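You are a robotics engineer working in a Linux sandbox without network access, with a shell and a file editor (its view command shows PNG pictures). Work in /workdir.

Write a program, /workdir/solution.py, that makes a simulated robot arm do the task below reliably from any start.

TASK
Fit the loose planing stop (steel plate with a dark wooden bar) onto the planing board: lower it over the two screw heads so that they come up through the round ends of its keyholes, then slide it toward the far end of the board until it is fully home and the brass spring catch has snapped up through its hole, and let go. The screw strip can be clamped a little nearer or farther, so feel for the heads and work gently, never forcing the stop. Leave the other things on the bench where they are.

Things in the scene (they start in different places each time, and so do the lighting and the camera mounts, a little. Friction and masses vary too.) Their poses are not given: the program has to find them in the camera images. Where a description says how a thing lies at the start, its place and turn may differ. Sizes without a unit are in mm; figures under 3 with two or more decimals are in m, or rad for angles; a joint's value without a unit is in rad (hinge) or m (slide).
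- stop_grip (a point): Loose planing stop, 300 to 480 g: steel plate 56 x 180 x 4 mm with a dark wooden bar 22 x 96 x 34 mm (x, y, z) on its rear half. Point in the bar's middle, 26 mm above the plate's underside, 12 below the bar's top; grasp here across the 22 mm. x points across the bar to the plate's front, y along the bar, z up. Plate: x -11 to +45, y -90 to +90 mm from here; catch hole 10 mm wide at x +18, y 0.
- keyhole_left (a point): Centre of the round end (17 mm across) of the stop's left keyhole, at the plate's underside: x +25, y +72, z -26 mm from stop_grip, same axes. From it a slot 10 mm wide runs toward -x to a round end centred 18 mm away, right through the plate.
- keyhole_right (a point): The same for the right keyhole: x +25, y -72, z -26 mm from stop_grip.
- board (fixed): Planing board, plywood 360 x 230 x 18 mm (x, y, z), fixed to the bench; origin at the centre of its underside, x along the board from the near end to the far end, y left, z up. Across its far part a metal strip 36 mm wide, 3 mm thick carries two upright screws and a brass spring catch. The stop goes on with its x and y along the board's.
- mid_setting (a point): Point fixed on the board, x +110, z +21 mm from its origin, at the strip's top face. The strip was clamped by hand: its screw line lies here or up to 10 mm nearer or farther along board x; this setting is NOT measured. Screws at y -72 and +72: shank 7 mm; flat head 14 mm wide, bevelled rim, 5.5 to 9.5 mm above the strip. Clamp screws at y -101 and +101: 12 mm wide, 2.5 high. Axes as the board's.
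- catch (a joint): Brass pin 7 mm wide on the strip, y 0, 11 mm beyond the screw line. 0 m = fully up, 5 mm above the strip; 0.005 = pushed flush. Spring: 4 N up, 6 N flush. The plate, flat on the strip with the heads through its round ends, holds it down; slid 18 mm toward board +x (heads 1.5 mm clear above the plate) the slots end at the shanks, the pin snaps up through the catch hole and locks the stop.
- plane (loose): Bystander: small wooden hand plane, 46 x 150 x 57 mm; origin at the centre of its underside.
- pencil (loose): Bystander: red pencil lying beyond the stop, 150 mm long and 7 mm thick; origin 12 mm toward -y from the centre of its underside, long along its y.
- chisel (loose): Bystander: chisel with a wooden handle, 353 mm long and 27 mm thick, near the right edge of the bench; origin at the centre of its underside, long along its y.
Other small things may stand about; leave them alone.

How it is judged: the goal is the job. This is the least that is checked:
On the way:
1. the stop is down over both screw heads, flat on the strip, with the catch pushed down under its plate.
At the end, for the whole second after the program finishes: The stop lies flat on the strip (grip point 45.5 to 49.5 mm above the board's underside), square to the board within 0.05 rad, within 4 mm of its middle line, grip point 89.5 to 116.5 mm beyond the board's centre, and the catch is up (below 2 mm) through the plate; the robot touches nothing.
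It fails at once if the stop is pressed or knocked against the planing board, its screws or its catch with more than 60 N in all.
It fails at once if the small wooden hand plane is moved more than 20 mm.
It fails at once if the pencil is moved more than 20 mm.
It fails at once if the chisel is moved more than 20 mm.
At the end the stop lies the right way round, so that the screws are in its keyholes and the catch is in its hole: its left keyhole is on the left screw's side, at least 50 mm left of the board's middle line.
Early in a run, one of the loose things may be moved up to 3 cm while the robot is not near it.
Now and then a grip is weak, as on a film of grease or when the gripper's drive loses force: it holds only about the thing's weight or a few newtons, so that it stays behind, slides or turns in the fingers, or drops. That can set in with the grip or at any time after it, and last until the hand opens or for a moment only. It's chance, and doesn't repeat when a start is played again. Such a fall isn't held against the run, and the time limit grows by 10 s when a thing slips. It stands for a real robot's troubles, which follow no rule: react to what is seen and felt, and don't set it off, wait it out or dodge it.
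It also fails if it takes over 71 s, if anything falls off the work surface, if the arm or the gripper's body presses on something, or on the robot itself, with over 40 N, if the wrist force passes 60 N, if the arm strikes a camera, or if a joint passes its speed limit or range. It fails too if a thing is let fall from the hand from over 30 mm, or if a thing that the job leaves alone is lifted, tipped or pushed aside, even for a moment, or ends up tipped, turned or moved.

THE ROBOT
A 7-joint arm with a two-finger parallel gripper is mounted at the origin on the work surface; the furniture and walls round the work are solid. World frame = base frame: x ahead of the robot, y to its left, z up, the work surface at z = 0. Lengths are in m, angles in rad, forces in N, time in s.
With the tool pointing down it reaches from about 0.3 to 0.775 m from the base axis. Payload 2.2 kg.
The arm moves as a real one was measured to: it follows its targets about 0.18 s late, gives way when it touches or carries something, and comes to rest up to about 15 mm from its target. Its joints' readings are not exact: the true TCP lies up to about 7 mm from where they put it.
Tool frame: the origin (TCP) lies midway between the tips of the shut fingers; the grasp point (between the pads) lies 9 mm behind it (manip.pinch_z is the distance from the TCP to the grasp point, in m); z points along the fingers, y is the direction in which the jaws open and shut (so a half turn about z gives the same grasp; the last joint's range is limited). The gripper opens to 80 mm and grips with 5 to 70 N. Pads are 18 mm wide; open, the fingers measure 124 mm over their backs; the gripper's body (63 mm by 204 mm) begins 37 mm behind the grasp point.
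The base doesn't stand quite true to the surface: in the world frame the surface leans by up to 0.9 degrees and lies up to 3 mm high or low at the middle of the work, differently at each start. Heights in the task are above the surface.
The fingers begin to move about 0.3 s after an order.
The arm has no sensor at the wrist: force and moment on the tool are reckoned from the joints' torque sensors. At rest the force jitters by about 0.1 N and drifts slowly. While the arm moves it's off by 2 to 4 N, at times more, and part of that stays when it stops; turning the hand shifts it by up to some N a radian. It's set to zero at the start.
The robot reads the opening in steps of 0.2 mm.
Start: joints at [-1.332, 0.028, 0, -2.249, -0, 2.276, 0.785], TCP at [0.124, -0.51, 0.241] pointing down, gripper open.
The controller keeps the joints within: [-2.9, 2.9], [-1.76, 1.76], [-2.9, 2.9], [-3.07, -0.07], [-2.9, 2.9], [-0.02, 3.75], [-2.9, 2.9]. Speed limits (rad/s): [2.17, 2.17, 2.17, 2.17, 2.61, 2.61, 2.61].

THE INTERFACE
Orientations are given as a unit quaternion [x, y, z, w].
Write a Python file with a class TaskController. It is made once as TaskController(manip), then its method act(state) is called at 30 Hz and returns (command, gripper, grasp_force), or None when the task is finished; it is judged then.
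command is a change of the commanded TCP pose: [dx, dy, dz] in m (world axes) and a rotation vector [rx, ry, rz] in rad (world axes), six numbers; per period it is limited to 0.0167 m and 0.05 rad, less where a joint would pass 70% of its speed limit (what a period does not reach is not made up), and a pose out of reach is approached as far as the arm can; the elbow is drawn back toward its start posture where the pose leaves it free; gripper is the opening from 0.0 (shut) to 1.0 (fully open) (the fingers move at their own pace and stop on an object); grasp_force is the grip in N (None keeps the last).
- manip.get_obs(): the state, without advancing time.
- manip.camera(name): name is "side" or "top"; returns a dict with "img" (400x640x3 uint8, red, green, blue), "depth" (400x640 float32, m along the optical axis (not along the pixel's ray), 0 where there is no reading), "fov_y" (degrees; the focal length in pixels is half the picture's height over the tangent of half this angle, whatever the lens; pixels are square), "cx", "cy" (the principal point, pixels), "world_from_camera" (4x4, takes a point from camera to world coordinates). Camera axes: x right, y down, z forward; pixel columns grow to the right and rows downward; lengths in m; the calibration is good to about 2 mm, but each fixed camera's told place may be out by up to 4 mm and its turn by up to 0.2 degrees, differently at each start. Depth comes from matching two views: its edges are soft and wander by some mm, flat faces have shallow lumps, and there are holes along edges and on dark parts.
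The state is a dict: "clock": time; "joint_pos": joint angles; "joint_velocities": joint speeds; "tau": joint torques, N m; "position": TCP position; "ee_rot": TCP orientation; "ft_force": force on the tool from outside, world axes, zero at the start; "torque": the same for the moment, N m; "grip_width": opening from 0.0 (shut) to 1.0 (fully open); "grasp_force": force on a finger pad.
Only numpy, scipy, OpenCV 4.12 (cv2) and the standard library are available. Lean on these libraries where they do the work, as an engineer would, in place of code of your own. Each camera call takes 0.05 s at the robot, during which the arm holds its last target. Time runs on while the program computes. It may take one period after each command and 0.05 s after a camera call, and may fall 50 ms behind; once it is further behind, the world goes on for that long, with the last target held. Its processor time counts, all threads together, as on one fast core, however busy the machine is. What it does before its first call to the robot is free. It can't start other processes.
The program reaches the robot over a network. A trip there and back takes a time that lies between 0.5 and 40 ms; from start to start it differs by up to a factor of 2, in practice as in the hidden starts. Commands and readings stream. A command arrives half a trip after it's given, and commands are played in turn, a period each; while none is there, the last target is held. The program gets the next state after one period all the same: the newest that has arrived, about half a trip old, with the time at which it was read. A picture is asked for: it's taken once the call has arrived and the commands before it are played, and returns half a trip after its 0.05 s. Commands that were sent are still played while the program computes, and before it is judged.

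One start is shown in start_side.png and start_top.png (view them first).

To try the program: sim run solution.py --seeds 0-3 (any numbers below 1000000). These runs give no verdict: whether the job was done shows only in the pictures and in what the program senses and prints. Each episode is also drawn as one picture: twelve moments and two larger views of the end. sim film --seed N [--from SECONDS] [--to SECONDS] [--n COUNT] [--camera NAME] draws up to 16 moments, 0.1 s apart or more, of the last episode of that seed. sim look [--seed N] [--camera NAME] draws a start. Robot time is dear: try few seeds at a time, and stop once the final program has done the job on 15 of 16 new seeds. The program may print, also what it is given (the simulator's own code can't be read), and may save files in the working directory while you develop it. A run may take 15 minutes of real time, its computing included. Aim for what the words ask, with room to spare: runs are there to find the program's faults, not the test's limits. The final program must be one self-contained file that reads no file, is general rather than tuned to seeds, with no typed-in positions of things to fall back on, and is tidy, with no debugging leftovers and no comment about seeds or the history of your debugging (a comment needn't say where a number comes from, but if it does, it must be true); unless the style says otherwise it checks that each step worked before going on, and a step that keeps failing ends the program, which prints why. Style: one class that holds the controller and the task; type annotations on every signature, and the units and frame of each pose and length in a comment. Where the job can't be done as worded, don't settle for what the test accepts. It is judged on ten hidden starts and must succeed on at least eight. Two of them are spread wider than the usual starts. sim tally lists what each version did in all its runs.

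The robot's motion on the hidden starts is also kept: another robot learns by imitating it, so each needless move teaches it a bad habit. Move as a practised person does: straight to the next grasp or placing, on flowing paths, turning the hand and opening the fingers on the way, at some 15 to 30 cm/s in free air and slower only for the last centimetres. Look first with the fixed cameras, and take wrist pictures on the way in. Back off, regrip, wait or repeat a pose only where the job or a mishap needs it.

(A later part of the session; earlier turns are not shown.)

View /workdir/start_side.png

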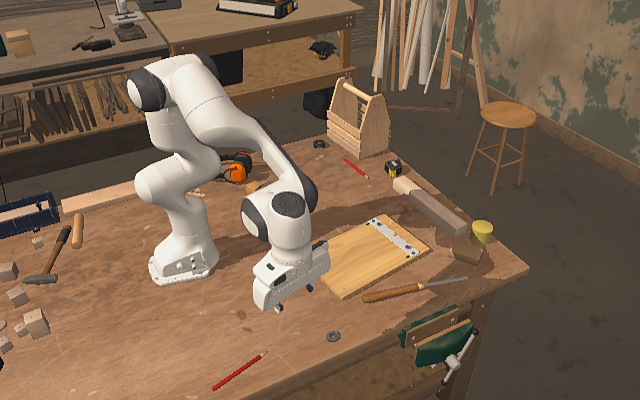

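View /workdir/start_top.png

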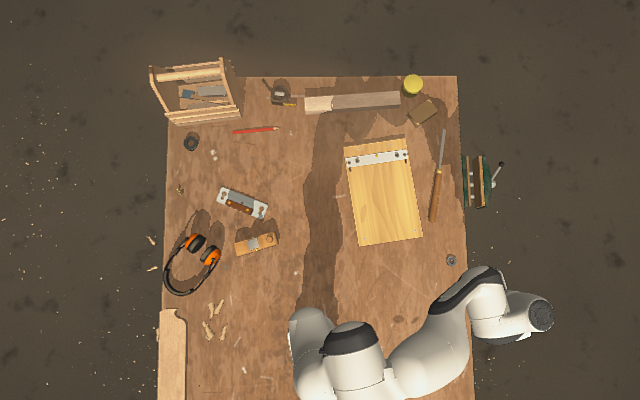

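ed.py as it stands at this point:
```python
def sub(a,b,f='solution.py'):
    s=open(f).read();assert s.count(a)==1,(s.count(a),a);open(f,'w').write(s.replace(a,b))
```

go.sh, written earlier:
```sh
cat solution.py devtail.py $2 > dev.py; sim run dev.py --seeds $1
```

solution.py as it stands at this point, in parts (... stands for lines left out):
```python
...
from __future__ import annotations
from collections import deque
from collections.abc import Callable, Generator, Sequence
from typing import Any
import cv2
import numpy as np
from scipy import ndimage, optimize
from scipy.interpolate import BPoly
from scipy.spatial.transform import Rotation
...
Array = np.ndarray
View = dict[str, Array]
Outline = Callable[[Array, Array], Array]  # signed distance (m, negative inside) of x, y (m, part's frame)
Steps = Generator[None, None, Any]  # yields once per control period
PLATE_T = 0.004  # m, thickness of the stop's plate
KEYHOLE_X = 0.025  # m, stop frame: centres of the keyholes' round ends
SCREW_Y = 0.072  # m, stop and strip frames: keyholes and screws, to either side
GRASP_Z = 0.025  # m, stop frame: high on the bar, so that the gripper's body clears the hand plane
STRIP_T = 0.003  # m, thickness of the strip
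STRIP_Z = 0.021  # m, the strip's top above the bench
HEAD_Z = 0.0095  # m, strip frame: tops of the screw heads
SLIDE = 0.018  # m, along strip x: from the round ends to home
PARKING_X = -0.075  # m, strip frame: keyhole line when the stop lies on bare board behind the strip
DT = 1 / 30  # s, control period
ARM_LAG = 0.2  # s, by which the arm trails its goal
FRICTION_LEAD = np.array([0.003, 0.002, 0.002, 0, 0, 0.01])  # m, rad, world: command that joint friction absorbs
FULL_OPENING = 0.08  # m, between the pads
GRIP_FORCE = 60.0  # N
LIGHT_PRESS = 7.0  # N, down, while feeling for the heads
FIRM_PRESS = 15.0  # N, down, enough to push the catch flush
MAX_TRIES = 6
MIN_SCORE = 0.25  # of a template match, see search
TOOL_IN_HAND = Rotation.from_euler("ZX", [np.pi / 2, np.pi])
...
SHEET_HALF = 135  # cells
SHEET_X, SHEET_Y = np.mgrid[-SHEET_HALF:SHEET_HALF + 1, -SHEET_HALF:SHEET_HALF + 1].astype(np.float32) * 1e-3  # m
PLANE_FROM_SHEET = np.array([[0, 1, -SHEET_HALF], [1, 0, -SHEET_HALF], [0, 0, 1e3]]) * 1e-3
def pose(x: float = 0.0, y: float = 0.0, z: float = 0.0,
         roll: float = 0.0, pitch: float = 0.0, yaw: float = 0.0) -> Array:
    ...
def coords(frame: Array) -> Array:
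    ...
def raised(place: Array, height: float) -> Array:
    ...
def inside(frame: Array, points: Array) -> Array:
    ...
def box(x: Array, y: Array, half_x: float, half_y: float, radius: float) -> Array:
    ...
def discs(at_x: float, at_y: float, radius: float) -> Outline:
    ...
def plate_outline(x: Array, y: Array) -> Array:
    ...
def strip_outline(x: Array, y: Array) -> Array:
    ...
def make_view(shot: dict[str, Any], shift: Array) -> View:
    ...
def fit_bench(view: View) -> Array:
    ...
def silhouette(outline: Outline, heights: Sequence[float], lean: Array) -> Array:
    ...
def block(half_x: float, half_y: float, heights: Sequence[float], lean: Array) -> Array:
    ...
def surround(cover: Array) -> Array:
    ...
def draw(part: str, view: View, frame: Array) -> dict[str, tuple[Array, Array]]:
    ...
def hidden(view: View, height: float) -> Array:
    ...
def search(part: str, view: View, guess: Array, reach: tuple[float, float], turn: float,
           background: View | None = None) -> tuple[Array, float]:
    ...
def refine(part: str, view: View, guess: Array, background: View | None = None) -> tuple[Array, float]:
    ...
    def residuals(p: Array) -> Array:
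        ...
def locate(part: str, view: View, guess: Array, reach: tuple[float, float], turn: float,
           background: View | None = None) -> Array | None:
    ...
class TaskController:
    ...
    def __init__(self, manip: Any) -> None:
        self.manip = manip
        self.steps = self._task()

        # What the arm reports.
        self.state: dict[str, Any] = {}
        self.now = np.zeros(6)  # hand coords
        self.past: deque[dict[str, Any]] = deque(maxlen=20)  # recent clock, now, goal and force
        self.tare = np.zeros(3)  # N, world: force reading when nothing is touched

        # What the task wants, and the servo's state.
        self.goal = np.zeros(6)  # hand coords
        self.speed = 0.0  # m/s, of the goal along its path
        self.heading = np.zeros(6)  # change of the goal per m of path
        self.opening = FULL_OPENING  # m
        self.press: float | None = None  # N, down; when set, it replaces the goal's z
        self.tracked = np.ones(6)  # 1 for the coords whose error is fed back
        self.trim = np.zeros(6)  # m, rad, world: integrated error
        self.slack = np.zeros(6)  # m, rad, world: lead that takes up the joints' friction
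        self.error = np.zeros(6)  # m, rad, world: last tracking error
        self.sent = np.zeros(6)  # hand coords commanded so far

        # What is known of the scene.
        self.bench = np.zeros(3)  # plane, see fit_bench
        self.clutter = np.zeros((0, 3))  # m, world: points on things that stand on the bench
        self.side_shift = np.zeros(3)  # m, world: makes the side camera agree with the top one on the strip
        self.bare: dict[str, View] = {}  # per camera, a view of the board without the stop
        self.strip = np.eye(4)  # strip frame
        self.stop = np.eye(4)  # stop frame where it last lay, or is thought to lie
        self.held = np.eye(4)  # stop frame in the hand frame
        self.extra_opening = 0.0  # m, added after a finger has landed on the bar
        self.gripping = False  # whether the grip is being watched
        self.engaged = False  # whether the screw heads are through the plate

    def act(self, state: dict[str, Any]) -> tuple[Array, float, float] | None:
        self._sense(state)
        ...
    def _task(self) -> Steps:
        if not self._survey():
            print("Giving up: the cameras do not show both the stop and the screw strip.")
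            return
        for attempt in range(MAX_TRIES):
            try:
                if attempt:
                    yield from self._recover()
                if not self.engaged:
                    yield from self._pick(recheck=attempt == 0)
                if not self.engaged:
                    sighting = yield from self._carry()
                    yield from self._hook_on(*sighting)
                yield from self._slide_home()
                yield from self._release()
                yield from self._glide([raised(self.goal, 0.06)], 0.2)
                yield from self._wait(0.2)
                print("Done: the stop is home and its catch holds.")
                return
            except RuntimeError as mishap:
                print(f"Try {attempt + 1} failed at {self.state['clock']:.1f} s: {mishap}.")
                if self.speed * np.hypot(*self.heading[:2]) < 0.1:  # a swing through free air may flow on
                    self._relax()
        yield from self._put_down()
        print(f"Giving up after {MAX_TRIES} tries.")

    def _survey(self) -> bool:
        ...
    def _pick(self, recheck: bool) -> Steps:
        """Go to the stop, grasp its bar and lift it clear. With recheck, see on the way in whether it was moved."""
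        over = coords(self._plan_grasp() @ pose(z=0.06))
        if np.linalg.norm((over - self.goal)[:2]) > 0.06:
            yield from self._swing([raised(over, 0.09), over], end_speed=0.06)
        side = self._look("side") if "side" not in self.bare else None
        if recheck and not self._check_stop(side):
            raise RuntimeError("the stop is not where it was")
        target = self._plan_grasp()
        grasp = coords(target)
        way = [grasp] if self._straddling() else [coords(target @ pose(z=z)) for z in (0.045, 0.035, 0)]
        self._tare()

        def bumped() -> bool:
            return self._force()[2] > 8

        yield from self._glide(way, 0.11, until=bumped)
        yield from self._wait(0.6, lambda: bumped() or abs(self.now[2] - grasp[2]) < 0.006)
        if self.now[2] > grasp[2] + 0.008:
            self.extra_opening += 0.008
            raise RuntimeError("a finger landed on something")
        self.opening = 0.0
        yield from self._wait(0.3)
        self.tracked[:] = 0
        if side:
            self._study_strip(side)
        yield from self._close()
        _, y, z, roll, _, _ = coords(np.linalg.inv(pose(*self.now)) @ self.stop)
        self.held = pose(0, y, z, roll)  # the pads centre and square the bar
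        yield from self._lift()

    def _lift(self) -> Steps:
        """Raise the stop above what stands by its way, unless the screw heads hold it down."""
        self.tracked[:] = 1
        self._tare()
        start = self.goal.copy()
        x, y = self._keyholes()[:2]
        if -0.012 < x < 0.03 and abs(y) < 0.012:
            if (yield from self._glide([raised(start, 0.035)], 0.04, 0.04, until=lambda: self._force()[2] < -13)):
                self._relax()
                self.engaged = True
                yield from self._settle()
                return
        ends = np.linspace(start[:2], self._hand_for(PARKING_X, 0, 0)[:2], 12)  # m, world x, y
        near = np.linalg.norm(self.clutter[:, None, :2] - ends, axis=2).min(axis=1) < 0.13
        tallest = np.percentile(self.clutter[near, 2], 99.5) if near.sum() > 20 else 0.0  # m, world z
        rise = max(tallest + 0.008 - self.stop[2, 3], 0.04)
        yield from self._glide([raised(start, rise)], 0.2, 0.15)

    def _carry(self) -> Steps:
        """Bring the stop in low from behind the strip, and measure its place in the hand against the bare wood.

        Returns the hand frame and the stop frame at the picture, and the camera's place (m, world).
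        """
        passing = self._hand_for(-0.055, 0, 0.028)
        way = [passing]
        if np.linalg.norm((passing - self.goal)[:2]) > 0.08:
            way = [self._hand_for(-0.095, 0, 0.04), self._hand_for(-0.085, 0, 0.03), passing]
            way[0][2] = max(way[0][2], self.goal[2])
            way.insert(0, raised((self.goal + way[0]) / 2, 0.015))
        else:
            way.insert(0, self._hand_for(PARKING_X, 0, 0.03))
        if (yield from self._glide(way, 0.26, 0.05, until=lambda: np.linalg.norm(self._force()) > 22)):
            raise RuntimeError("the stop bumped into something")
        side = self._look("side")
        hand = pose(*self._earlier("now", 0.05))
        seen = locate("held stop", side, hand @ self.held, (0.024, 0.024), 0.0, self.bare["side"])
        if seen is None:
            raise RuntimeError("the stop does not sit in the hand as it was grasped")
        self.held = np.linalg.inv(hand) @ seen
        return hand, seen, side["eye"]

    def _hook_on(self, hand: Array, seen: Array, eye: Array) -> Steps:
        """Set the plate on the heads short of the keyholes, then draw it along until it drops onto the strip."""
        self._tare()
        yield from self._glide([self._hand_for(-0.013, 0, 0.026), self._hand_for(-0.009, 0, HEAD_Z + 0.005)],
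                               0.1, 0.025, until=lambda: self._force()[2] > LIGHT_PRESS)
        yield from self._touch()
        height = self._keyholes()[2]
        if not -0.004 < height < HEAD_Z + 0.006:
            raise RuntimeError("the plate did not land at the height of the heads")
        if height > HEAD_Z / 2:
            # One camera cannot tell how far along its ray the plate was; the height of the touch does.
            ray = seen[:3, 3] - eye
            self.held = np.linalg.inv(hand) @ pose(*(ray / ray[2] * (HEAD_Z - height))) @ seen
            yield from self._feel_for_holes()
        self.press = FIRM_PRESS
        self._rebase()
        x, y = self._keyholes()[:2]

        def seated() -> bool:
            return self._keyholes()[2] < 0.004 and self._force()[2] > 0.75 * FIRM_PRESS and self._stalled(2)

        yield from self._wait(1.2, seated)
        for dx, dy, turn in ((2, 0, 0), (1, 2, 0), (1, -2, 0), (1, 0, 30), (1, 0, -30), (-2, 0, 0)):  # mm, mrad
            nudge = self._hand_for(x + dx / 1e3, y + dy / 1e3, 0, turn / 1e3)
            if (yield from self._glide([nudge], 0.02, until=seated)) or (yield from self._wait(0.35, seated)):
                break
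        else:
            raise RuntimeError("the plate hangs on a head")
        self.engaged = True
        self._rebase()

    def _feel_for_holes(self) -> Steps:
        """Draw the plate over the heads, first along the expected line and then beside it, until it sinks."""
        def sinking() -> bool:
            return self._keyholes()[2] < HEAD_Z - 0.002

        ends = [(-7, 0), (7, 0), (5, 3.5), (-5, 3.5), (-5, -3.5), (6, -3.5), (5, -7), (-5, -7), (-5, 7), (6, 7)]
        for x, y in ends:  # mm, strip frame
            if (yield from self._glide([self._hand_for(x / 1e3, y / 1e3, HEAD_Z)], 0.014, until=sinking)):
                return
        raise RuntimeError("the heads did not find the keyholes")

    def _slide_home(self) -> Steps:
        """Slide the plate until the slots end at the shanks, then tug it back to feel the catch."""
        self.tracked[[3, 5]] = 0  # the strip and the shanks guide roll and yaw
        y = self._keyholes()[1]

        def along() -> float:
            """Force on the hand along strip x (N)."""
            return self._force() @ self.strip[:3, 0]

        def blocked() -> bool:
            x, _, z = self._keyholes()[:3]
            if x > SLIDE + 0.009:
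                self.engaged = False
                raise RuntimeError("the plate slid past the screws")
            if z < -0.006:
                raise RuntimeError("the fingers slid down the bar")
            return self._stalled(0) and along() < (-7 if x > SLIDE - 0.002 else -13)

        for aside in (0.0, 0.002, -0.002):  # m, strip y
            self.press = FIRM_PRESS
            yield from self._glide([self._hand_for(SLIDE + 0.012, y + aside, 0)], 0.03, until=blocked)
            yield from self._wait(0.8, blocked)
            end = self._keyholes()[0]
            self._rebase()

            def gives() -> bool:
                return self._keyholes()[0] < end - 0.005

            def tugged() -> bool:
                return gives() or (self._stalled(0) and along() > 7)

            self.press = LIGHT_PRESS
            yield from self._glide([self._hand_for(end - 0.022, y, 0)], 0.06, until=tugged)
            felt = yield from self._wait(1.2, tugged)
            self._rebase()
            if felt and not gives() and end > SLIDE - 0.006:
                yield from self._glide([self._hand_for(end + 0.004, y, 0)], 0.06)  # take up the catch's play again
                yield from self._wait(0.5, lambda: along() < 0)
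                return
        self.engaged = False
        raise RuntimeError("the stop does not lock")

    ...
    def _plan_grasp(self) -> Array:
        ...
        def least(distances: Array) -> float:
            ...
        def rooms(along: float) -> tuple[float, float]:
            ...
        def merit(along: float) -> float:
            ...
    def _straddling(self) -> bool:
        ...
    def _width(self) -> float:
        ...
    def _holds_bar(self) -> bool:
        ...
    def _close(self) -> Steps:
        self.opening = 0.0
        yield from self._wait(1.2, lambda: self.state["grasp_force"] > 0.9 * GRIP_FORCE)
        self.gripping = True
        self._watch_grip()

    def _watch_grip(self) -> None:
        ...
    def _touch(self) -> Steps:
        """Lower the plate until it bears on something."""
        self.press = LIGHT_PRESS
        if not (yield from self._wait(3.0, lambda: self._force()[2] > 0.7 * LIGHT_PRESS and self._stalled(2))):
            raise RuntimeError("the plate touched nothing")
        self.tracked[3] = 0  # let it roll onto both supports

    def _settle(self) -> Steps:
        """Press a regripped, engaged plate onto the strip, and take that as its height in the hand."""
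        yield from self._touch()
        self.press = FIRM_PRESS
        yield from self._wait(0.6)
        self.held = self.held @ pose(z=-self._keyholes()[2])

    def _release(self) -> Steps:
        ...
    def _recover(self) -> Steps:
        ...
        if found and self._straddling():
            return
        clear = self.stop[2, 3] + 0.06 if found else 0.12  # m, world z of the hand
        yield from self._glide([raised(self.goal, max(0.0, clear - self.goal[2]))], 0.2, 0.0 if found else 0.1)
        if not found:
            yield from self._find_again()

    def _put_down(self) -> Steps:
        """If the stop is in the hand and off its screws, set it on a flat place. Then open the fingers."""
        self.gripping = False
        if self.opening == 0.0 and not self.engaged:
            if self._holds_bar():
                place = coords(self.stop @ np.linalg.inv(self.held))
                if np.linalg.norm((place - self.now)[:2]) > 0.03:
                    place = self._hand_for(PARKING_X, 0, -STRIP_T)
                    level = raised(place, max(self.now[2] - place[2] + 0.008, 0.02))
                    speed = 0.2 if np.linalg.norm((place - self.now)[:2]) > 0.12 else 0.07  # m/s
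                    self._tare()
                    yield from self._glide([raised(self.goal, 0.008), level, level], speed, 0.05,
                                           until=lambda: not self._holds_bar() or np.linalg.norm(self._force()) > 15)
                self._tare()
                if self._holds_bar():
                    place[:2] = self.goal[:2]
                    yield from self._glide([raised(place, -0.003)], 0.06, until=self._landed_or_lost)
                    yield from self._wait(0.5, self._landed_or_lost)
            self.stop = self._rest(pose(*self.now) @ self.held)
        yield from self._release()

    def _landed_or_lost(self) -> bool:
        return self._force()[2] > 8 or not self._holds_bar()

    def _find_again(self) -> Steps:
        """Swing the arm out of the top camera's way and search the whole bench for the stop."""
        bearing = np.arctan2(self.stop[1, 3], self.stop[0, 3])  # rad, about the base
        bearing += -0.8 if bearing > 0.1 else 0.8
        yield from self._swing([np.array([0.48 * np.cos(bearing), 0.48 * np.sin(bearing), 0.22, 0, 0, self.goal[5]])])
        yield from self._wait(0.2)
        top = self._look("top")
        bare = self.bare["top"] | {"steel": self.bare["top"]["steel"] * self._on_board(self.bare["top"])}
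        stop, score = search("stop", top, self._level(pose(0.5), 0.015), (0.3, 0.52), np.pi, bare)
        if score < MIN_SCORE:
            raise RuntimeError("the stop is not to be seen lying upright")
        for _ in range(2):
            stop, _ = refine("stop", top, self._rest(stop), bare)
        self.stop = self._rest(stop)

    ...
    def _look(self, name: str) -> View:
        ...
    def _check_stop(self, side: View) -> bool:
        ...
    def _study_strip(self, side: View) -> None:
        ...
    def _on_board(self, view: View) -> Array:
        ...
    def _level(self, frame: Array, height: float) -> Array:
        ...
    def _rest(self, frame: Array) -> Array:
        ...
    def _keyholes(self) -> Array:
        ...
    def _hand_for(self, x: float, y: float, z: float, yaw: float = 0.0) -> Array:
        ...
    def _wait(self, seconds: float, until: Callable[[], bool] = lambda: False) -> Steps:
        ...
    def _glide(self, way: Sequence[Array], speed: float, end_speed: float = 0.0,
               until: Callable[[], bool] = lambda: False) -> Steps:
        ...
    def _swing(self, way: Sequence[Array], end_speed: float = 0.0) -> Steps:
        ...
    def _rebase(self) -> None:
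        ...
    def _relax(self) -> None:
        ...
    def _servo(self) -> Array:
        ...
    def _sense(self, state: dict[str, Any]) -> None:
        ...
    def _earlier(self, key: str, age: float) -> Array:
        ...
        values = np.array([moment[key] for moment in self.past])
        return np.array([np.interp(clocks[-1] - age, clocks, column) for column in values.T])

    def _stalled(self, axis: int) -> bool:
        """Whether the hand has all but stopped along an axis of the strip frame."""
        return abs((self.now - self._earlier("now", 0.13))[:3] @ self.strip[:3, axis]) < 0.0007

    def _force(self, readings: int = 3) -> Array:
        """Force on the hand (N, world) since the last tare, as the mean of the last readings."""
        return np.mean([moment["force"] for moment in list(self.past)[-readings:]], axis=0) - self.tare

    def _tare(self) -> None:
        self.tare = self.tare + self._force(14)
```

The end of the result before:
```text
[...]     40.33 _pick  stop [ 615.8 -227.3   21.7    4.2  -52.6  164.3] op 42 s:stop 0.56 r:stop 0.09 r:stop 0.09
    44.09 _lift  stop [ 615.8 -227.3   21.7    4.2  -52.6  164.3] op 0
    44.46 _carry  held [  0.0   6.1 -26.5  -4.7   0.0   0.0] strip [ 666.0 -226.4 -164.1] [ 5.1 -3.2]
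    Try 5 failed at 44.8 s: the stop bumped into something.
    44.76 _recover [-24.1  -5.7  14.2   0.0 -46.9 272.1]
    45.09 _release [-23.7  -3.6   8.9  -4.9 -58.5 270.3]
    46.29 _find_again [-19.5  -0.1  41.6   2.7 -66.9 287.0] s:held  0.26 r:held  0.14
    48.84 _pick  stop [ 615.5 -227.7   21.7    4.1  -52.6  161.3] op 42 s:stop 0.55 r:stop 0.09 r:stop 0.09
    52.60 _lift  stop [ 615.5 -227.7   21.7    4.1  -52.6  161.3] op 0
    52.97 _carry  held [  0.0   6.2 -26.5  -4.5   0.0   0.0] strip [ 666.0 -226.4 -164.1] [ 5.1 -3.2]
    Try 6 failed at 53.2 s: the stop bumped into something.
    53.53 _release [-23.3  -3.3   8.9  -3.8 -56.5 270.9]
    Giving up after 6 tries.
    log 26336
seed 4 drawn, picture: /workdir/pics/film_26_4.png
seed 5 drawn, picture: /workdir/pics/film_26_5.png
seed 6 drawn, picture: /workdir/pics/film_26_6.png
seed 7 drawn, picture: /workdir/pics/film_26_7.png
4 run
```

```bash
cd /workdir; python3 - <<'E'
from ed import sub
sub('''            yield from self._feel_for_holes()
        self.press = FIRM_PRESS
''','''            yield from self._feel_for_holes()
        self.engaged = True
        self.press = FIRM_PRESS
''')
sub('''            raise RuntimeError("the plate hangs on a head")
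        self.engaged = True
        self._rebase()
''','''            self.engaged = False
            raise RuntimeError("the plate hangs on a head")
        self._rebase()
''')
sub('''        y = self._keyholes()[1]

        def along''','''        _, y, height = self._keyholes()[:3]
        self.held = self.held @ pose(z=-height)  # the plate is on the strip

        def along''')
sub('''        """Press a regripped, engaged plate onto the strip, and take that as its height in the hand."""''','''        """Press a regripped plate, which has the heads through it, onto the strip."""''')
sub('''        yield from self._wait(0.6)
        self.held = self.held @ pose(z=-self._keyholes()[2])
''','''        yield from self._wait(1.2, lambda: self._bears(0.75 * FIRM_PRESS))
''')
sub("self._force()[2] > 0.75 * FIRM_PRESS and self._stalled(2)","self._bears(0.75 * FIRM_PRESS)")
sub("self._force()[2] > 0.7 * LIGHT_PRESS and self._stalled(2)","self._bears(0.7 * LIGHT_PRESS)")
sub('''    def _force(self''','''    def _bears(self, force: float) -> bool:
        """Whether the hand has come to rest on something that pushes it up with force (N)."""
        return self._force()[2] > force and self._stalled(2)

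    def _force(self''')
sub('''        x, y = self._keyholes()[:2]
        if -0.012 < x < 0.03 and abs(y) < 0.012:
            if (yield from self._glide([raised(start, 0.035)], 0.04, 0.04, until=lambda: self._force()[2] < -13)):
                self._relax()
                self.engaged = True
                yield from self._settle()
                return
''','''        if not (yield from self._rise_off_screws()):
            self.engaged = True
            yield from self._settle()
            return
''')
sub('''    def _carry(self)''','''    def _rise_off_screws(self) -> Steps:
        """If the plate is down by the screws, ease it straight up past their heads. Returns whether it is free."""
        x, y, z = self._keyholes()[:3]
        if abs(x) > 0.04 or abs(y) > 0.04 or z > HEAD_Z + 0.004:
            return True

        def snagged() -> bool:
            return self._force()[2] < -12

        up = raised(self.goal, HEAD_Z + 0.01 - z)
        if (yield from self._glide([up], 0.04, until=snagged)) or (yield from self._wait(0.5, snagged)):
            self._relax()
            return False
        return True

    def _carry(self)''')
s=open('solution.py').read()
a=s.index('    def _put_down');b=s.index('    def _find_again')
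s=s[:a]+'''    def _put_down(self) -> Steps:
        """If the stop is in the hand and off its screws, set it on a flat place. Then open the fingers."""
        self.gripping = False
        if self.opening == 0.0 and not self.engaged:
            place = coords(self.stop @ np.linalg.inv(self.held))  # where it was picked up
            distance = np.linalg.norm((place - self.now)[:2])
            if distance > 0.03 and self._holds_bar() and (yield from self._rise_off_screws()):
                place = self._hand_for(PARKING_X, 0, -STRIP_T)
                over = raised(place, max(self.goal[2] - place[2], 0.02))
                speed = 0.2 if np.linalg.norm((over - self.now)[:2]) > 0.12 else 0.07  # m/s
                self._tare()
                yield from self._glide([over], speed, 0.03, until=self._met_or_lost)
            if np.linalg.norm((place - self.goal)[:2]) < 0.03 and self._holds_bar():
                self._tare()
                yield from self._glide([raised(place, -0.002)], 0.06, until=self._met_or_lost)
                yield from self._wait(0.4, self._met_or_lost)
            self.stop = self._rest(pose(*self.now) @ self.held)
        yield from self._release()

    def _met_or_lost(self) -> bool:
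        return np.linalg.norm(self._force()) > 10 or not self._holds_bar()

'''+s[b:]
open('solution.py','w').write(s)
E
cat > f1.py <<'E'
FAULTS={28737:('weak',lambda s,w:s.tag=='_slide_home' and w[0]>8),
24820:('weak',lambda s,w:s.tag=='_feel_for_holes'),
27299:('drop',lambda s,w:s.tag=='_carry' and w[1]<265),
26336:('weak',lambda s,w:s.tag=='_feel_for_holes' and w[2]<7),
25471:('silent',lambda s,w:s.tag=='_carry' and w[1]<280),
25967:('silent',lambda s,w:s.tag=='_hook_on' and w[2]<11)}
E
sed -i 's/\.277,5\./.2715,5./; s/r\[0\],\.33,5\./r[0],(.33 if st["clock"]<s.t0+.1 else 0.),5./' fault.py
sh go.sh 4-9 "fault.py f1.py" | cut -c1-190
```

```text
seed 4: ran (20.81 s, 0.38 s of it while the program computed)
  peaks (forces smoothed over 0.04 s; joint_speed as a share of its limit): {'wrist_N': 17.35, 'joint_speed': 0.26}
  printed:
    0.17 _pick  stop [ 507.1  170.3    2.5   -4.9   10.8 -322.2] op 80 s:strip 0.79 r:strip 0.16 s:stop 0.78 r:stop 0.08 s:strip 0.83 r:strip 0.18
    5.54 _lift  stop [ 525.1  166.6    2.3   -4.9   10.8 -318.4] op 0 s:stop 0.80 r:stop 0.12 s:strip 0.84 r:strip 0.17 r:strip 0.17
    5.91 _carry  held [  0.0   1.9 -25.2   8.7   0.0   0.0] strip [ 570.7 -270.1 -247.0] [-3.2  0.7]
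    8.00 _hook_on [-76.7   1.6  26.4  -7.1  -0.5   1.9] held [ -9.1   1.7 -25.2   8.7   0.0   0.8] s:held  0.52 r:held  0.11
    9.20 _feel_for_holes [-7.6  0.2  9.5 -1.1 -1.2 14.1] held [ -8.9   2.2 -25.8   8.7   0.0   0.8]
    10.57 _slide_home [-0.5 -0.1  0.0 -0.6  2.2  0.1]
    FAULT weak 11.1333 [  9.2  -2.0  -0.9  -3.3 -10.6  -2.7]
    Try 1 failed at 11.2 s: the grip is weak.
           [ 12.5  -1.9  -1.0  -3.1 -11.0  -3.1] [-2.9  1.4 14.9]
    11.20 _recover [ 12.5  -1.9  -1.0  -3.1 -11.0  -3.1]
    11.20 _release [ 12.5  -1.9  -1.0  -3.1 -11.0  -3.1]
    12.77 _settle [16.3 -2.6  1.2 -5.7 -2.9 -8.8]
    13.63 _slide_home [16.2 -2.2  0.5 -5.3 -1.9 -8.5]
    Try 2 failed at 13.9 s: the grip is weak.
           [17.1 -2.4 -1.1 -5.4 -2.6 -8.4] [0.1 1.1 9.8]
    13.90 _recover [17.1 -2.4 -1.1 -5.4 -2.6 -8.4]
    13.90 _release [17.1 -2.4 -1.1 -5.4 -2.6 -8.4]
    15.43 _settle [19.0 -3.2 -0.1 -3.3  0.1 -9.9]
    16.40 _slide_home [18.9 -3.1 -0.4 -3.2  0.6 -9.8]
           [20.0 -3.0  0.0 -2.4  3.2 -9.4] [-7.5  1.3 17.2]
           [ 16.5  -3.2   0.4  -3.1 -20.4 -12.6] [ 9.4 -2.3  5.5]
    17.90 _release [ 17.5  -3.4   0.2   1.4   3.0 -12.5]
    Done: the stop is home and its catch holds.
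    log 28737
seed 5: ran (23.26 s, 0.41 s of it while the program computed)
  peaks (forces smoothed over 0.04 s; joint_speed as a share of its limit): {'wrist_N': 15.82, 'joint_speed': 0.31}
  printed:
    0.16 _pick  stop [ 408.3  312.1    6.4   13.0   -0.4 -402.0] op 80 s:strip 0.76 r:strip 0.16 s:stop 0.71 r:stop 0.08 s:strip 0.82 r:strip 0.17
    5.55 _lift  stop [ 408.3  312.1    6.4   13.0   -0.4 -402.0] op 0 s:stop 0.78 r:stop 0.10 s:strip 0.84 r:strip 0.16 r:strip 0.16
    6.15 _carry  held [  0.0  14.6 -25.2   4.3   0.0   0.0] strip [ 653.5 -211.0 -129.5] [-2.9 -5.3]
    8.71 _hook_on [-72.7   4.8  26.8 -12.6   1.0 -10.7] held [ -7.7  19.8 -25.2   4.3   0.0   0.0] s:held  0.47 r:held  0.11
    10.01 _feel_for_holes [-5.8  2.1  9.5  2.2 -2.9  2.8] held [ -7.0  21.4 -26.7   4.3   0.0   0.0]
    FAULT weak 10.0417 [-5.8  2.1  9.5  2.2 -2.9  2.8]
    Try 1 failed at 10.1 s: the grip is weak.
    10.11 _recover [-5.8  2.1  9.3  3.0 -2.8  2.4]
    13.01 _release [-78.0   1.5  -2.6  -1.7  -2.2  -6.8]
    13.62 _pick  stop [ 551.6 -196.4   17.9   13.0   -0.4 -136.3] op 42 s:held  0.43 r:held  0.11
    14.86 _lift  stop [ 551.6 -196.4   17.9   13.0   -0.4 -136.3] op 0
    15.22 _carry  held [  0.0  -1.4 -23.7  -2.0   0.0   0.0] strip [ 653.5 -211.0 -129.5] [-2.9 -5.3]
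    15.61 _hook_on [-75.7   3.3  37.7  -1.0  -7.8   8.0] held [ -6.4   0.9 -23.7  -2.0   0.0   8.3] s:held  0.53 r:held  0.10
    16.82 _feel_for_holes [-9.5 -0.5  9.5  0.6 -3.0 -1.7] held [ -6.2   1.4 -24.1  -2.0   0.0   8.3]
    18.32 _slide_home [ 0.4  0.7 -0.2 -1.5  1.1  0.6]
           [19.4 -0.1  0.2 -2.7  6.8  1.5] [-8.1  1.8 16.7]
           [ 16.2   0.4   0.6  -9.6 -18.2   2.4] [ 7.5 -2.9  4.8]
    20.32 _release [16.8  1.5  0.4 -5.5  1.0  0.9]
    Done: the stop is home and its catch holds.
    log 24820
seed 6: ran (24.34 s, 0.44 s of it while the program computed)
  peaks (forces smoothed over 0.04 s; joint_speed as a share of its limit): {'wrist_N': 16.38, 'joint_speed': 0.49}
  printed:
    0.15 _pick  stop [500.1 320.6   5.6  -2.8   9.8 -69.0] op 80 s:strip 0.81 r:strip 0.15 s:stop 0.78 r:stop 0.08 s:strip 0.86 r:strip 0.14
    5.94 _lift  stop [527.2 322.2   5.3  -2.8   9.8 -73.0] op 0 s:stop 0.76 r:stop 0.10 s:strip 0.86 r:strip 0.14 r:strip 0.14
    6.31 _carry  held [  0.0  -0.5 -24.5   3.5   0.0   0.0] strip [ 565.6 -210.2  -79.8] [-3.3 -2.8]
    FAULT drop 7.6417 [-71.1 259.6  40.2  -5.0  13.9  -3.6]
    Try 1 failed at 7.7 s: the grip is weak.
    7.67 _recover [-72.5 242.7  39.2  -4.6  14.3  -3.7]
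    8.21 _release [-76.6 122.4  41.3  -2.8   4.8  -5.0]
    9.36 _find_again [-75.7 124.8  43.3  -0.2   2.1  -0.4] s:stop 0.68 r:stop 0.18
    11.57 _pick  stop [ 470.5  -57.1   20.1 -151.1   23.2  -89.0] op 42 s:stop 0.77 r:stop 0.08 r:stop 0.07
    15.07 _lift  stop [ 470.5  -57.1   20.1 -151.1   23.2  -89.0] op 0
    15.43 _carry  held [  0.0   0.3 -26.2  -3.5   0.0   0.0] strip [ 565.6 -210.2  -79.8] [-3.3 -2.8]
    16.52 _hook_on [-67.9   1.5  26.3 -19.0  -0.8   3.2] held [ -2.3   4.6 -26.2  -3.5   0.0  -1.4] s:held  0.52 r:held  0.10
    17.95 _feel_for_holes [-7.8 -1.6  9.5 -1.6 -0.9 12.1] held [ -2.7   3.7 -25.3  -3.5   0.0  -1.4]
    19.38 _slide_home [-1.0  1.4  0.2  7.1 -0.4 -4.9]
           [19.4  0.2 -0.0  9.3  9.2  0.3] [-8.7  1.7 16.7]
           [ 15.5   0.5   0.5   3.5 -14.7  -1.0] [ 7.8 -2.7  4.0]
    21.48 _release [16.8  1.4  0.3  9.8  5.1 -3.3]
    Done: the stop is home and its catch holds.
    log 27299
seed 7: ran (22.53 s, 0.3 s of it while the program computed)
  peaks (forces smoothed over 0.04 s; joint_speed as a share of its limit): {'wrist_N': 17.66, 'joint_speed': 0.28}
  printed:
    0.16 _pick  stop [408.9 243.8   5.0  10.8 -10.8  30.1] op 80 s:strip 0.81 r:strip 0.14 s:stop 0.74 r:stop 0.11 s:strip 0.83 r:strip 0.18
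    5.51 _lift  stop [396.9 237.3   4.8  10.8 -10.8  37.0] op 0 s:stop 0.70 r:stop 0.14 s:strip 0.83 r:strip 0.18 r:strip 0.18
    6.11 _carry  held [  0.0 -27.2 -25.1   7.8   0.0   0.0] strip [ 666.0 -226.4 -162.6] [ 5.1 -3.2]
    8.49 _hook_on [-65.0   1.4  25.3 -12.6   1.8 -21.6] held [ -0.9 -24.2 -25.1   7.8   0.0  -0.5] s:held  0.59 r:held  0.12
    Try 1 failed at 9.1 s: the grip is weak.
    9.09 _recover [-21.5   2.0  22.9  -3.1  -1.0 -13.1]
    11.03 _release [-75.0   2.5   2.6   0.1  -5.1   7.9]
    11.65 _pick  stop [ 567.4 -208.3   19.8   10.8  -10.8 -154.8] op 42 s:held  0.55 r:held  0.12
    12.58 _lift  stop [ 567.4 -208.3   19.8   10.8  -10.8 -154.8] op 0
    12.95 _carry  held [  0.0 -28.4 -23.1  -1.1   0.0   0.0] strip [ 666.0 -226.4 -162.6] [ 5.1 -3.2]
    13.33 _hook_on [-61.2   2.1  30.8   3.9  -2.4  -1.7] held [  0.9 -25.9 -23.1  -1.1  -0.0   0.8] s:held  0.58 r:held  0.15
    14.37 _feel_for_holes [-6.6 -1.4  9.5  1.2 -0.3 -2.6] held [  0.9 -25.9 -23.1  -1.1  -0.0   0.8]
    FAULT weak 15.2667 [ 1.4  0.5  6.6  0.2 -6.9 -0.5]
    Try 2 failed at 15.3 s: the grip is weak.
    15.33 _recover [ 2.0  0.6  2.7  0.5 -2.9 -0.9]
    15.33 _release [ 2.0  0.6  2.7  0.5 -2.9 -0.9]
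    16.80 _settle [ 5.8  1.0 -0.8  1.8  8.9 -0.4]
    17.57 _slide_home [ 7.6  0.9 -1.2  2.2 10.7 -0.9]
           [21.3  0.4 -0.2  2.3 14.7  0.7] [-9.2  0.2 17.1]
           [ 17.4   1.1   1.0  -2.8 -19.7   0.6] [ 6.5 -3.5  5.1]
    19.67 _release [18.3  1.3  0.5 -0.7 -0.3  1.8]
    Done: the stop is home and its catch holds.
    log 26336
seed 8: ran (17.97 s, 0.18 s of it while the program computed)
  peaks (forces smoothed over 0.04 s; joint_speed as a share of its limit): {'wrist_N': 17.3, 'joint_speed': 0.33}
  printed:
    0.17 _pick  stop [537.0 282.2   4.0  -0.2  11.9 172.8] op 80 s:strip 0.77 r:strip 0.16 s:stop 0.77 r:stop 0.08 s:strip 0.81 r:strip 0.17
    5.71 _lift  stop [552.2 281.8   3.8  -0.2  11.9 174.1] op 0 s:stop 0.69 r:stop 0.10 s:strip 0.81 r:strip 0.16 r:strip 0.16
    Try 1 failed at 5.9 s: the grip is weak.
    5.91 _recover [ 90.6 317.7 -20.5   3.0  -1.8  -1.7]
    6.47 _release [ 89.6 317.0 -22.7  -1.0  -2.7  -1.1]
    7.10 _pick  stop [547.0 282.1   3.9  -0.2  11.9 168.8] op 42 s:held  0.47 r:held  0.12
    8.10 _lift  stop [547.0 282.1   3.9  -0.2  11.9 168.8] op 0
    8.47 _carry  held [  0.0  -0.8 -25.5   1.1   0.0   0.0] strip [545.6 -41.6 175.5] [-0.8  6.3]
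    FAULT silent 9.0 [ 64.0 275.1  47.5  -5.7   2.3  -5.8]
    10.32 _hook_on [-79.2  -0.5  29.8  -1.3   6.7   4.7] held [ -7.3   1.0 -25.5   1.1   0.0   1.6] s:held  0.47 r:held  0.10
    11.69 _feel_for_holes [-8.0  0.7  9.5  0.2 -1.0  8.0] held [ -6.6   1.9 -26.5   1.1   0.0   1.6]
    13.06 _slide_home [ 0.0  0.4 -0.0  1.4 -3.6 -2.2]
           [19.0  0.4  0.1  8.6  6.3 -4.3] [-6.8 -0.8 16.2]
           [ 15.4  -1.4  -0.1   3.6 -13.9  -8.6] [9.9 1.5 5.1]
    15.06 _release [16.5 -0.7  0.4  8.9  0.6 -9.3]
    Done: the stop is home and its catch holds.
    log 25471
seed 9: ran (15.37 s, 0.27 s of it while the program computed)
  peaks (forces smoothed over 0.04 s; joint_speed as a share of its limit): {'wrist_N': 19.65, 'joint_speed': 0.28}
  printed:
    0.15 _pick  stop [461.6 173.3   1.8  -9.2  13.5  76.0] op 80 s:strip 0.83 r:strip 0.15 s:stop 0.78 r:stop 0.08 s:strip 0.82 r:strip 0.15
    5.37 _lift  stop [479.2 185.2   1.4  -9.2  13.5  77.9] op 0 s:stop 0.75 r:stop 0.11 s:strip 0.84 r:strip 0.15 r:strip 0.15
    5.87 _carry  held [  0.0   0.8 -24.6  10.4   0.0   0.0] strip [ 474.6 -245.0  162.9] [10.5 -1.8]
    8.11 _hook_on [-63.3   1.4  28.0  -8.4   0.8  -9.0] held [  2.5   1.1 -24.6  10.4   0.0   0.8] s:held  0.47 r:held  0.09
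    FAULT silent 9.0417 [-10.6   2.6  10.6   3.2   4.9  10.7]
    9.21 _feel_for_holes [-9.4  0.4  9.5  2.1  4.5  7.0] held [  1.8   0.1 -23.5  10.4   0.0   0.8]
    10.51 _slide_home [-0.5  1.0  2.2  2.8 -5.1 -2.5]
           [ 19.9   0.6  -2.3  11.4   4.0 -10.5] [-9.6 -3.0 15.9]
           [ 15.9  -1.9  -1.7   0.5 -13.3 -19.5] [9.9 1.9 7.2]
    12.51 _release [ 17.6   1.4  -1.5   8.7  -2.4 -14.0]
    Done: the stop is home and its catch holds.
    log 25967
seed 4 drawn, picture: /workdir/pics/film_32_4.png
seed 5 drawn, picture: /workdir/pics/film_32_5.png
seed 6 drawn, picture: /workdir/pics/film_32_6.png
seed 7 drawn, picture: /workdir/pics/film_32_7.png
seed 8 drawn, picture: /workdir/pics/film_32_8.png
seed 9 drawn, picture: /workdir/pics/film_32_9.png
6 run
```

```bash
cd /workdir; python3 - <<'E'
from ed import sub
sub("yield from self._wait(0.5, lambda: along() < 0)","yield from self._wait(0.6, lambda: self._keyholes()[0] > end - 0.002 or along() < -4)")
sub('''        self.opening = 0.0
        yield from self._wait(0.3)
''','''        self.opening = 0.0
        self.held = np.linalg.inv(target) @ self.stop
        yield from self._wait(0.3)
''')
E
cat > f2.py <<'E'

class TaskController(TaskController):
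    fired=False
    def note(s,n):
        i=F2.get(int(abs(s.pics[0][1]['world_from_camera'][0,3])*1e5))
        if i and not s.fired and n==i[0]:
            s.fired=True;s.held=s.held@pose(*i[1]);print('FAULT',i)
        super().note(n)
    def _check_stop(s,side):
        r=super()._check_stop(side)
        if int(abs(s.pics[0][1]['world_from_camera'][0,3])*1e5)==25967 and not s.fired:
            s.fired=True;s.stop=s.stop@pose(.03);print('FAULT grasp')
        return r
F2={28737:('_carry',(0,0,0,.06)),24820:('_carry',(0,0,0,-.2)),27299:('_carry',(0,0,.009)),26336:('_feel_for_holes',(0,.005,0)),25471:('_feel_for_holes',(0,0,0,0,0,.04))}
E
sh go.sh 4-9 f2.py | cut -c1-190
```

```text
seed 4: ran (17.57 s, 0.32 s of it while the program computed)
  peaks (forces smoothed over 0.04 s; joint_speed as a share of its limit): {'wrist_N': 15.15, 'joint_speed': 0.24}
  printed:
    0.17 _pick  stop [ 507.1  170.3    2.5   -4.9   10.8 -322.2] op 80 s:strip 0.79 r:strip 0.16 s:stop 0.78 r:stop 0.08 s:strip 0.83 r:strip 0.18
    5.51 _lift  stop [ 525.3  166.7    2.3   -4.9   10.8 -322.2] op 0 s:stop 0.80 r:stop 0.12 s:strip 0.84 r:strip 0.17 r:strip 0.17
    FAULT ('_carry', (0, 0, 0, 0.06))
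    5.88 _carry  held [  0.0   1.5 -25.0  67.9   0.0   0.0] strip [ 570.8 -270.1 -251.2] [-3.2  0.7]
    7.97 _hook_on [-75.5   6.7  26.3  -5.4  -2.1  16.2] held [ -8.7   6.1 -24.7  67.9   0.0  14.6] s:held  0.52 r:held  0.10
    9.17 _feel_for_holes [-6.5  2.8  9.5 -1.6 -3.5  2.7] held [ -7.8   8.8 -27.0  67.9   0.0  14.6]
    12.47 _slide_home [-1.5  6.8  2.2  4.4  0.0 -3.2]
           [20.8  5.8 -4.8  3.0  9.1  0.5] [-6.9  2.0 14.6]
           [ 17.8   7.0  -4.1   2.3 -18.2   2.4] [ 8.8 -3.6  4.8]
    14.67 _release [18.8  6.7 -4.6  3.6  8.1  1.3]
    Done: the stop is home and its catch holds.
    log 28737
seed 5: ran (23.38 s, 0.28 s of it while the program computed)
  peaks (forces smoothed over 0.04 s; joint_speed as a share of its limit): {'wrist_N': 16.65, 'joint_speed': 0.38}
  printed:
    0.16 _pick  stop [ 408.3  312.1    6.4   13.0   -0.4 -402.0] op 80 s:strip 0.76 r:strip 0.16 s:stop 0.71 r:stop 0.08 s:strip 0.82 r:strip 0.17
    5.62 _lift  stop [ 408.3  312.1    6.4   13.0   -0.4 -402.0] op 0 s:stop 0.78 r:stop 0.10 s:strip 0.84 r:strip 0.17 r:strip 0.16
    FAULT ('_carry', (0, 0, 0, -0.2))
    6.22 _carry  held [   0.0   14.5  -24.9 -195.3    0.0    0.0] strip [ 653.6 -211.8 -132.6] [-2.9 -5.3]
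    8.82 _hook_on [-75.6  -7.2  26.3 -11.2   4.1 -36.9] held [ -11.8    7.8  -23.6 -195.3    0.0  -25.4] s:held  0.40 r:held  0.18
    Try 1 failed at 10.3 s: the plate did not land at the height of the heads.
    10.32 _recover [-5.1  3.5 18.9  4.8 -5.1  8.3]
    12.02 _release [-75.5   0.9  13.3  -5.9  -1.2 -20.9]
    13.13 _pick  stop [ 563.3 -183.2   18.1   13.0   -0.4 -133.3] op 42 s:stop 0.42 r:stop 0.14
    14.87 _lift  stop [ 563.3 -183.2   18.1   13.0   -0.4 -133.3] op 0
    15.23 _carry  held [  0.0  -1.3 -25.7  -0.3   0.0   0.0] strip [ 653.6 -211.8 -132.6] [-2.9 -5.3]
    15.62 _hook_on [-67.4   3.2  32.3  -4.4  -7.2 -17.6] held [ -5.6  -1.2 -25.7  -0.3   0.0  -0.6] s:held  0.54 r:held  0.10
    16.75 _feel_for_holes [-6.5 -1.7  9.5 -0.9 -2.9  1.5] held [ -5.4  -0.8 -26.1  -0.3   0.0  -0.6]
    18.28 _slide_home [-0.4  0.7 -0.3  0.0  1.8  2.2]
           [20.2 -0.0  0.2  0.8  8.4 -1.0] [-8.8  1.5 17.4]
           [ 16.6   0.5   0.8  -5.2 -18.9  -1.0] [ 7.9 -3.5  4.4]
    20.48 _release [18.6  1.3  0.4 -0.1  5.3 -1.6]
    Done: the stop is home and its catch holds.
    log 24820
seed 6: ran (19.84 s, 0.19 s of it while the program computed)
  peaks (forces smoothed over 0.04 s; joint_speed as a share of its limit): {'wrist_N': 16.72, 'joint_speed': 0.29}
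  printed:
    0.15 _pick  stop [500.1 320.6   5.6  -2.8   9.8 -69.0] op 80 s:strip 0.81 r:strip 0.15 s:stop 0.78 r:stop 0.08 s:strip 0.86 r:strip 0.14
    5.83 _lift  stop [527.2 322.3   5.3  -2.8   9.8 -76.3] op 0 s:stop 0.76 r:stop 0.11 s:strip 0.86 r:strip 0.15 r:strip 0.14
    FAULT ('_carry', (0, 0, 0.009))
    6.19 _carry  held [  0.0  -0.6 -15.4   3.5   0.0   0.0] strip [ 565.6 -209.9  -76.4] [-3.3 -2.8]
    Try 1 failed at 7.0 s: the grip is weak.
    6.99 _recover [-58.1 389.7  51.2  -6.3   9.8  -4.1]
    10.16 _release [-75.2  -0.3   9.3  -3.1  -7.3  10.0]
    10.74 _pick  stop [ 465.9 -202.8   25.4   -2.8    9.8  -66.4] op 42 s:held  0.50 r:held  0.10
    11.47 _lift  stop [ 465.9 -202.8   25.4   -2.8    9.8  -66.4] op 0
    11.84 _carry  held [  0.0  -0.8 -24.8  -1.7   0.0   0.0] strip [ 565.6 -209.9  -76.4] [-3.3 -2.8]
    12.22 _hook_on [-66.7  -0.8  29.1   8.3  -2.7   9.9] held [ -2.4  -1.6 -24.8  -1.7   0.0   0.1] s:held  0.53 r:held  0.11
    13.52 _feel_for_holes [-8.0 -0.1  9.5  3.2  1.6  1.9] held [ -2.2  -1.2 -25.3  -1.7   0.0   0.1]
    14.82 _slide_home [ 0.4  1.2 -0.1  0.4 -0.4  0.5]
           [20.3  0.3  0.1 -1.8  7.5  1.9] [-6.8  3.1 15.9]
           [ 16.5   1.3   0.3  -8.5 -15.4   1.6] [10.1 -1.2  5.3]
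    16.98 _release [19.1  1.4  0.2 -2.7  4.4  0.4]
    Done: the stop is home and its catch holds.
    log 27299
seed 7: ran (54.7 s, 1.03 s of it while the program computed)
  peaks (forces smoothed over 0.04 s; joint_speed as a share of its limit): {'wrist_N': 52.02, 'joint_speed': 0.66}
  printed:
    0.16 _pick  stop [408.9 243.8   5.0  10.8 -10.8  30.1] op 80 s:strip 0.81 r:strip 0.14 s:stop 0.74 r:stop 0.11 s:strip 0.83 r:strip 0.18
    5.52 _lift  stop [396.9 237.7   4.8  10.8 -10.8  39.6] op 0 s:stop 0.72 r:stop 0.14 s:strip 0.83 r:strip 0.18 r:strip 0.18
    6.12 _carry  held [  0.0 -27.3 -25.0   7.8   0.0   0.0] strip [ 666.0 -226.2 -161.6] [ 5.1 -3.2]
    8.50 _hook_on [-65.4   0.6  25.3 -12.6   1.8 -20.3] held [ -1.1 -25.3 -25.0   7.8   0.0   0.8] s:held  0.60 r:held  0.11
    FAULT ('_feel_for_holes', (0, 0.005, 0))
    9.69 _feel_for_holes [ -5.6   7.0   9.5   2.7  -3.7 -11.5] held [ -0.4 -18.5 -26.5   7.8   0.0   0.8]
    Try 1 failed at 17.9 s: the plate hangs on a head.
    17.86 _recover [ -2.9   4.4  -1.9  -1.2   9.1 -16.6]
    18.82 _release [ -3.6   4.6   0.6  -0.3  15.6 -15.2]
    20.02 _find_again [ -1.4   6.1  36.9   2.2  22.0 -13.9] s:held  0.33 r:held  0.16
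    22.53 _pick  stop [ 795.8 -195.7    4.5   10.8  -10.8 -256.0] op 42 s:stop 0.45 r:stop 0.37 r:stop 0.38
    Try 2 failed at 25.7 s: a finger landed on something.
    25.69 _recover [  86.8   29.7   -0.3    4.0  177.0 -130.0]
    25.69 _release [  86.8   29.7   -0.3    4.0  177.0 -130.0]
    26.34 _find_again [  87.7   30.5    5.1    2.9  161.7 -129.8] s:stop 0.24
    29.16 _pick  stop [ 796.0 -194.6    4.5   10.8  -10.8 -248.6] op 42 s:stop 0.45 r:stop 0.39 r:stop 0.39
    Try 3 failed at 32.7 s: a finger landed on something.
    32.66 _recover [154.8  46.3   5.3  17.1 -95.6 -83.4]
    32.66 _release [154.8  46.3   5.3  17.1 -95.6 -83.4]
    33.28 _find_again [ 157.1   48.1   19.4   22.0 -107.8  -85.0] s:stop 0.30 r:stop 0.45
    36.20 _pick  stop [ 795.7 -195.5    4.5   10.8  -10.8 -256.4] op 42 s:stop 0.45 r:stop 0.38 r:stop 0.38
    Try 4 failed at 39.7 s: a finger landed on something.
    39.67 _recover [ 139.9   35.7    4.9   15.9  -33.0 -111.2]
    39.67 _release [ 139.9   35.7    4.9   15.9  -33.0 -111.2]
    40.28 _find_again [ 143.1   36.0   18.8   16.4  -49.6 -111.7] s:stop 0.25
    43.21 _pick  stop [ 795.3 -194.5    4.5   10.8  -10.8 -257.4] op 42 s:stop 0.45 r:stop 0.39 r:stop 0.40
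    Try 5 failed at 46.6 s: a finger landed on something.
    46.61 _recover [135.9  33.7   5.2   8.4 -14.3 -95.4]
    46.61 _release [135.9  33.7   5.2   8.4 -14.3 -95.4]
    47.23 _find_again [132.2  32.2  10.0   7.1 -11.1 -87.4] s:stop 0.25
    50.14 _pick  stop [ 795.7 -194.3    4.5   10.8  -10.8 -258.5] op 42 s:stop 0.45 r:stop 0.39 r:stop 0.39
    Try 6 failed at 53.3 s: a finger landed on something.
    53.33 _release [ 136.0   39.4    4.6   13.9  -14.4 -108.2]
    Giving up after 6 tries.
    log 26336
seed 8: ran (29.49 s, 0.24 s of it while the program computed)
  peaks (forces smoothed over 0.04 s; joint_speed as a share of its limit): {'wrist_N': 19.49, 'joint_speed': 0.33}
  printed:
    0.17 _pick  stop [537.0 282.2   4.0  -0.2  11.9 172.8] op 80 s:strip 0.77 r:strip 0.16 s:stop 0.77 r:stop 0.08 s:strip 0.81 r:strip 0.17
    5.75 _lift  stop [552.3 281.6   3.8  -0.2  11.9 171.3] op 0 s:stop 0.69 r:stop 0.10 s:strip 0.81 r:strip 0.17 r:strip 0.16
    6.12 _carry  held [  0.0   0.3 -24.6   4.0   0.0   0.0] strip [545.6 -41.8 175.8] [-0.8  6.3]
    7.97 _hook_on [-75.2   3.6  28.3  -1.4   6.5   9.0] held [ -6.2   3.4 -24.6   4.0   0.0   7.5] s:held  0.47 r:held  0.10
    FAULT ('_feel_for_holes', (0, 0, 0, 0, 0, 0.04))
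    9.21 _feel_for_holes [-8.5  0.8  9.5  0.6  1.1 47.2] held [ -6.5   3.0 -24.2   4.0   0.0  47.5]
    Try 1 failed at 16.2 s: the plate hangs on a head.
    16.21 _recover [  2.4  -1.1   4.4   2.0   0.0 -19.5]
    19.38 _release [-77.7   0.4  -1.7  -0.1  -8.3  -2.2]
    20.00 _pick  stop [444.6 -59.3  23.1  -0.2  11.9 173.6] op 42 s:held  0.45 r:held  0.15
    21.13 _lift  stop [444.6 -59.3  23.1  -0.2  11.9 173.6] op 0
    21.50 _carry  held [  0.0  28.1 -24.9   2.7   0.0   0.0] strip [545.6 -41.8 175.8] [-0.8  6.3]
    21.90 _hook_on [-71.1   1.6  30.0   3.2  -2.8   7.8] held [ -8.1  28.3 -24.9   2.7   0.0  -6.0] s:held  0.39 r:held  0.10
    23.08 _feel_for_holes [-7.1  1.1  9.5  4.8  1.4  8.0] held [ -7.8  28.8 -25.3   2.7   0.0  -6.0]
    24.48 _slide_home [ 0.2 -1.3  0.4  0.8 -8.4 -1.3]
           [17.5 -1.7  0.4  5.3 10.8 -2.7] [-11.8  -1.7  17.2]
           [ 13.4  -2.4   0.2  -4.8 -15.5  -6.3] [7.2 1.3 4.4]
    26.58 _release [15.6 -1.0  0.4  1.2  4.3 -5.2]
    Done: the stop is home and its catch holds.
    log 25471
seed 9: ran (17.12 s, 0.23 s of it while the program computed)
  peaks (forces smoothed over 0.04 s; joint_speed as a share of its limit): {'wrist_N': 22.46, 'joint_speed': 0.28}
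  printed:
    0.15 _pick  stop [461.6 173.3   1.8  -9.2  13.5  76.0] op 80 s:strip 0.83 r:strip 0.15 s:stop 0.78 r:stop 0.08 s:strip 0.82 r:strip 0.15
    FAULT grasp
    Try 1 failed at 4.6 s: a finger landed on something.
    4.62 _recover [128.1 420.7  24.1  -0.8  -1.7 -74.9] s:stop 0.75 r:stop 0.12
    4.62 _release [128.1 420.7  24.1  -0.8  -1.7 -74.9]
    5.10 _pick  stop [481.9 185.9   1.4  -9.2  13.5  78.2] op 42 s:stop 0.68 r:stop 0.11
    6.92 _lift  stop [481.9 185.9   1.4  -9.2  13.5  78.2] op 0 s:strip 0.84 r:strip 0.15 r:strip 0.15
    7.38 _carry  held [  0.0   0.4 -26.2   1.9   0.0   0.0] strip [ 474.7 -245.6  162.5] [10.5 -1.8]
    9.62 _hook_on [-61.6   3.9  28.1  -6.3   2.4  12.0] held [  3.0   1.3 -26.2   1.9   0.0   8.4] s:held  0.46 r:held  0.09
    10.89 _feel_for_holes [-7.8 -0.5  9.5 -0.5 -1.5  4.7] held [  1.9  -0.2 -24.5   1.9   0.0   8.4]
    12.43 _slide_home [ 0.3  1.4 -0.1  3.6 -1.2 -1.5]
           [18.8  1.0  0.1  0.6  3.0  0.3] [-7.6 -1.7 15.5]
           [15.5 -1.3  0.4 -4.8 -5.9 -5.3] [9.1 2.1 6.1]
    14.26 _release [17.1  0.5  0.5  0.9  0.7 -2.5]
    Done: the stop is home and its catch holds.
    log 25967
seed 4 drawn, picture: /workdir/pics/film_38_4.png
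seed 5 drawn, picture: /workdir/pics/film_38_5.png
seed 6 drawn, picture: /workdir/pics/film_38_6.png
seed 7 drawn, picture: /workdir/pics/film_38_7.png
seed 8 drawn, picture: /workdir/pics/film_38_8.png
seed 9 drawn, picture: /workdir/pics/film_38_9.png
6 run
```

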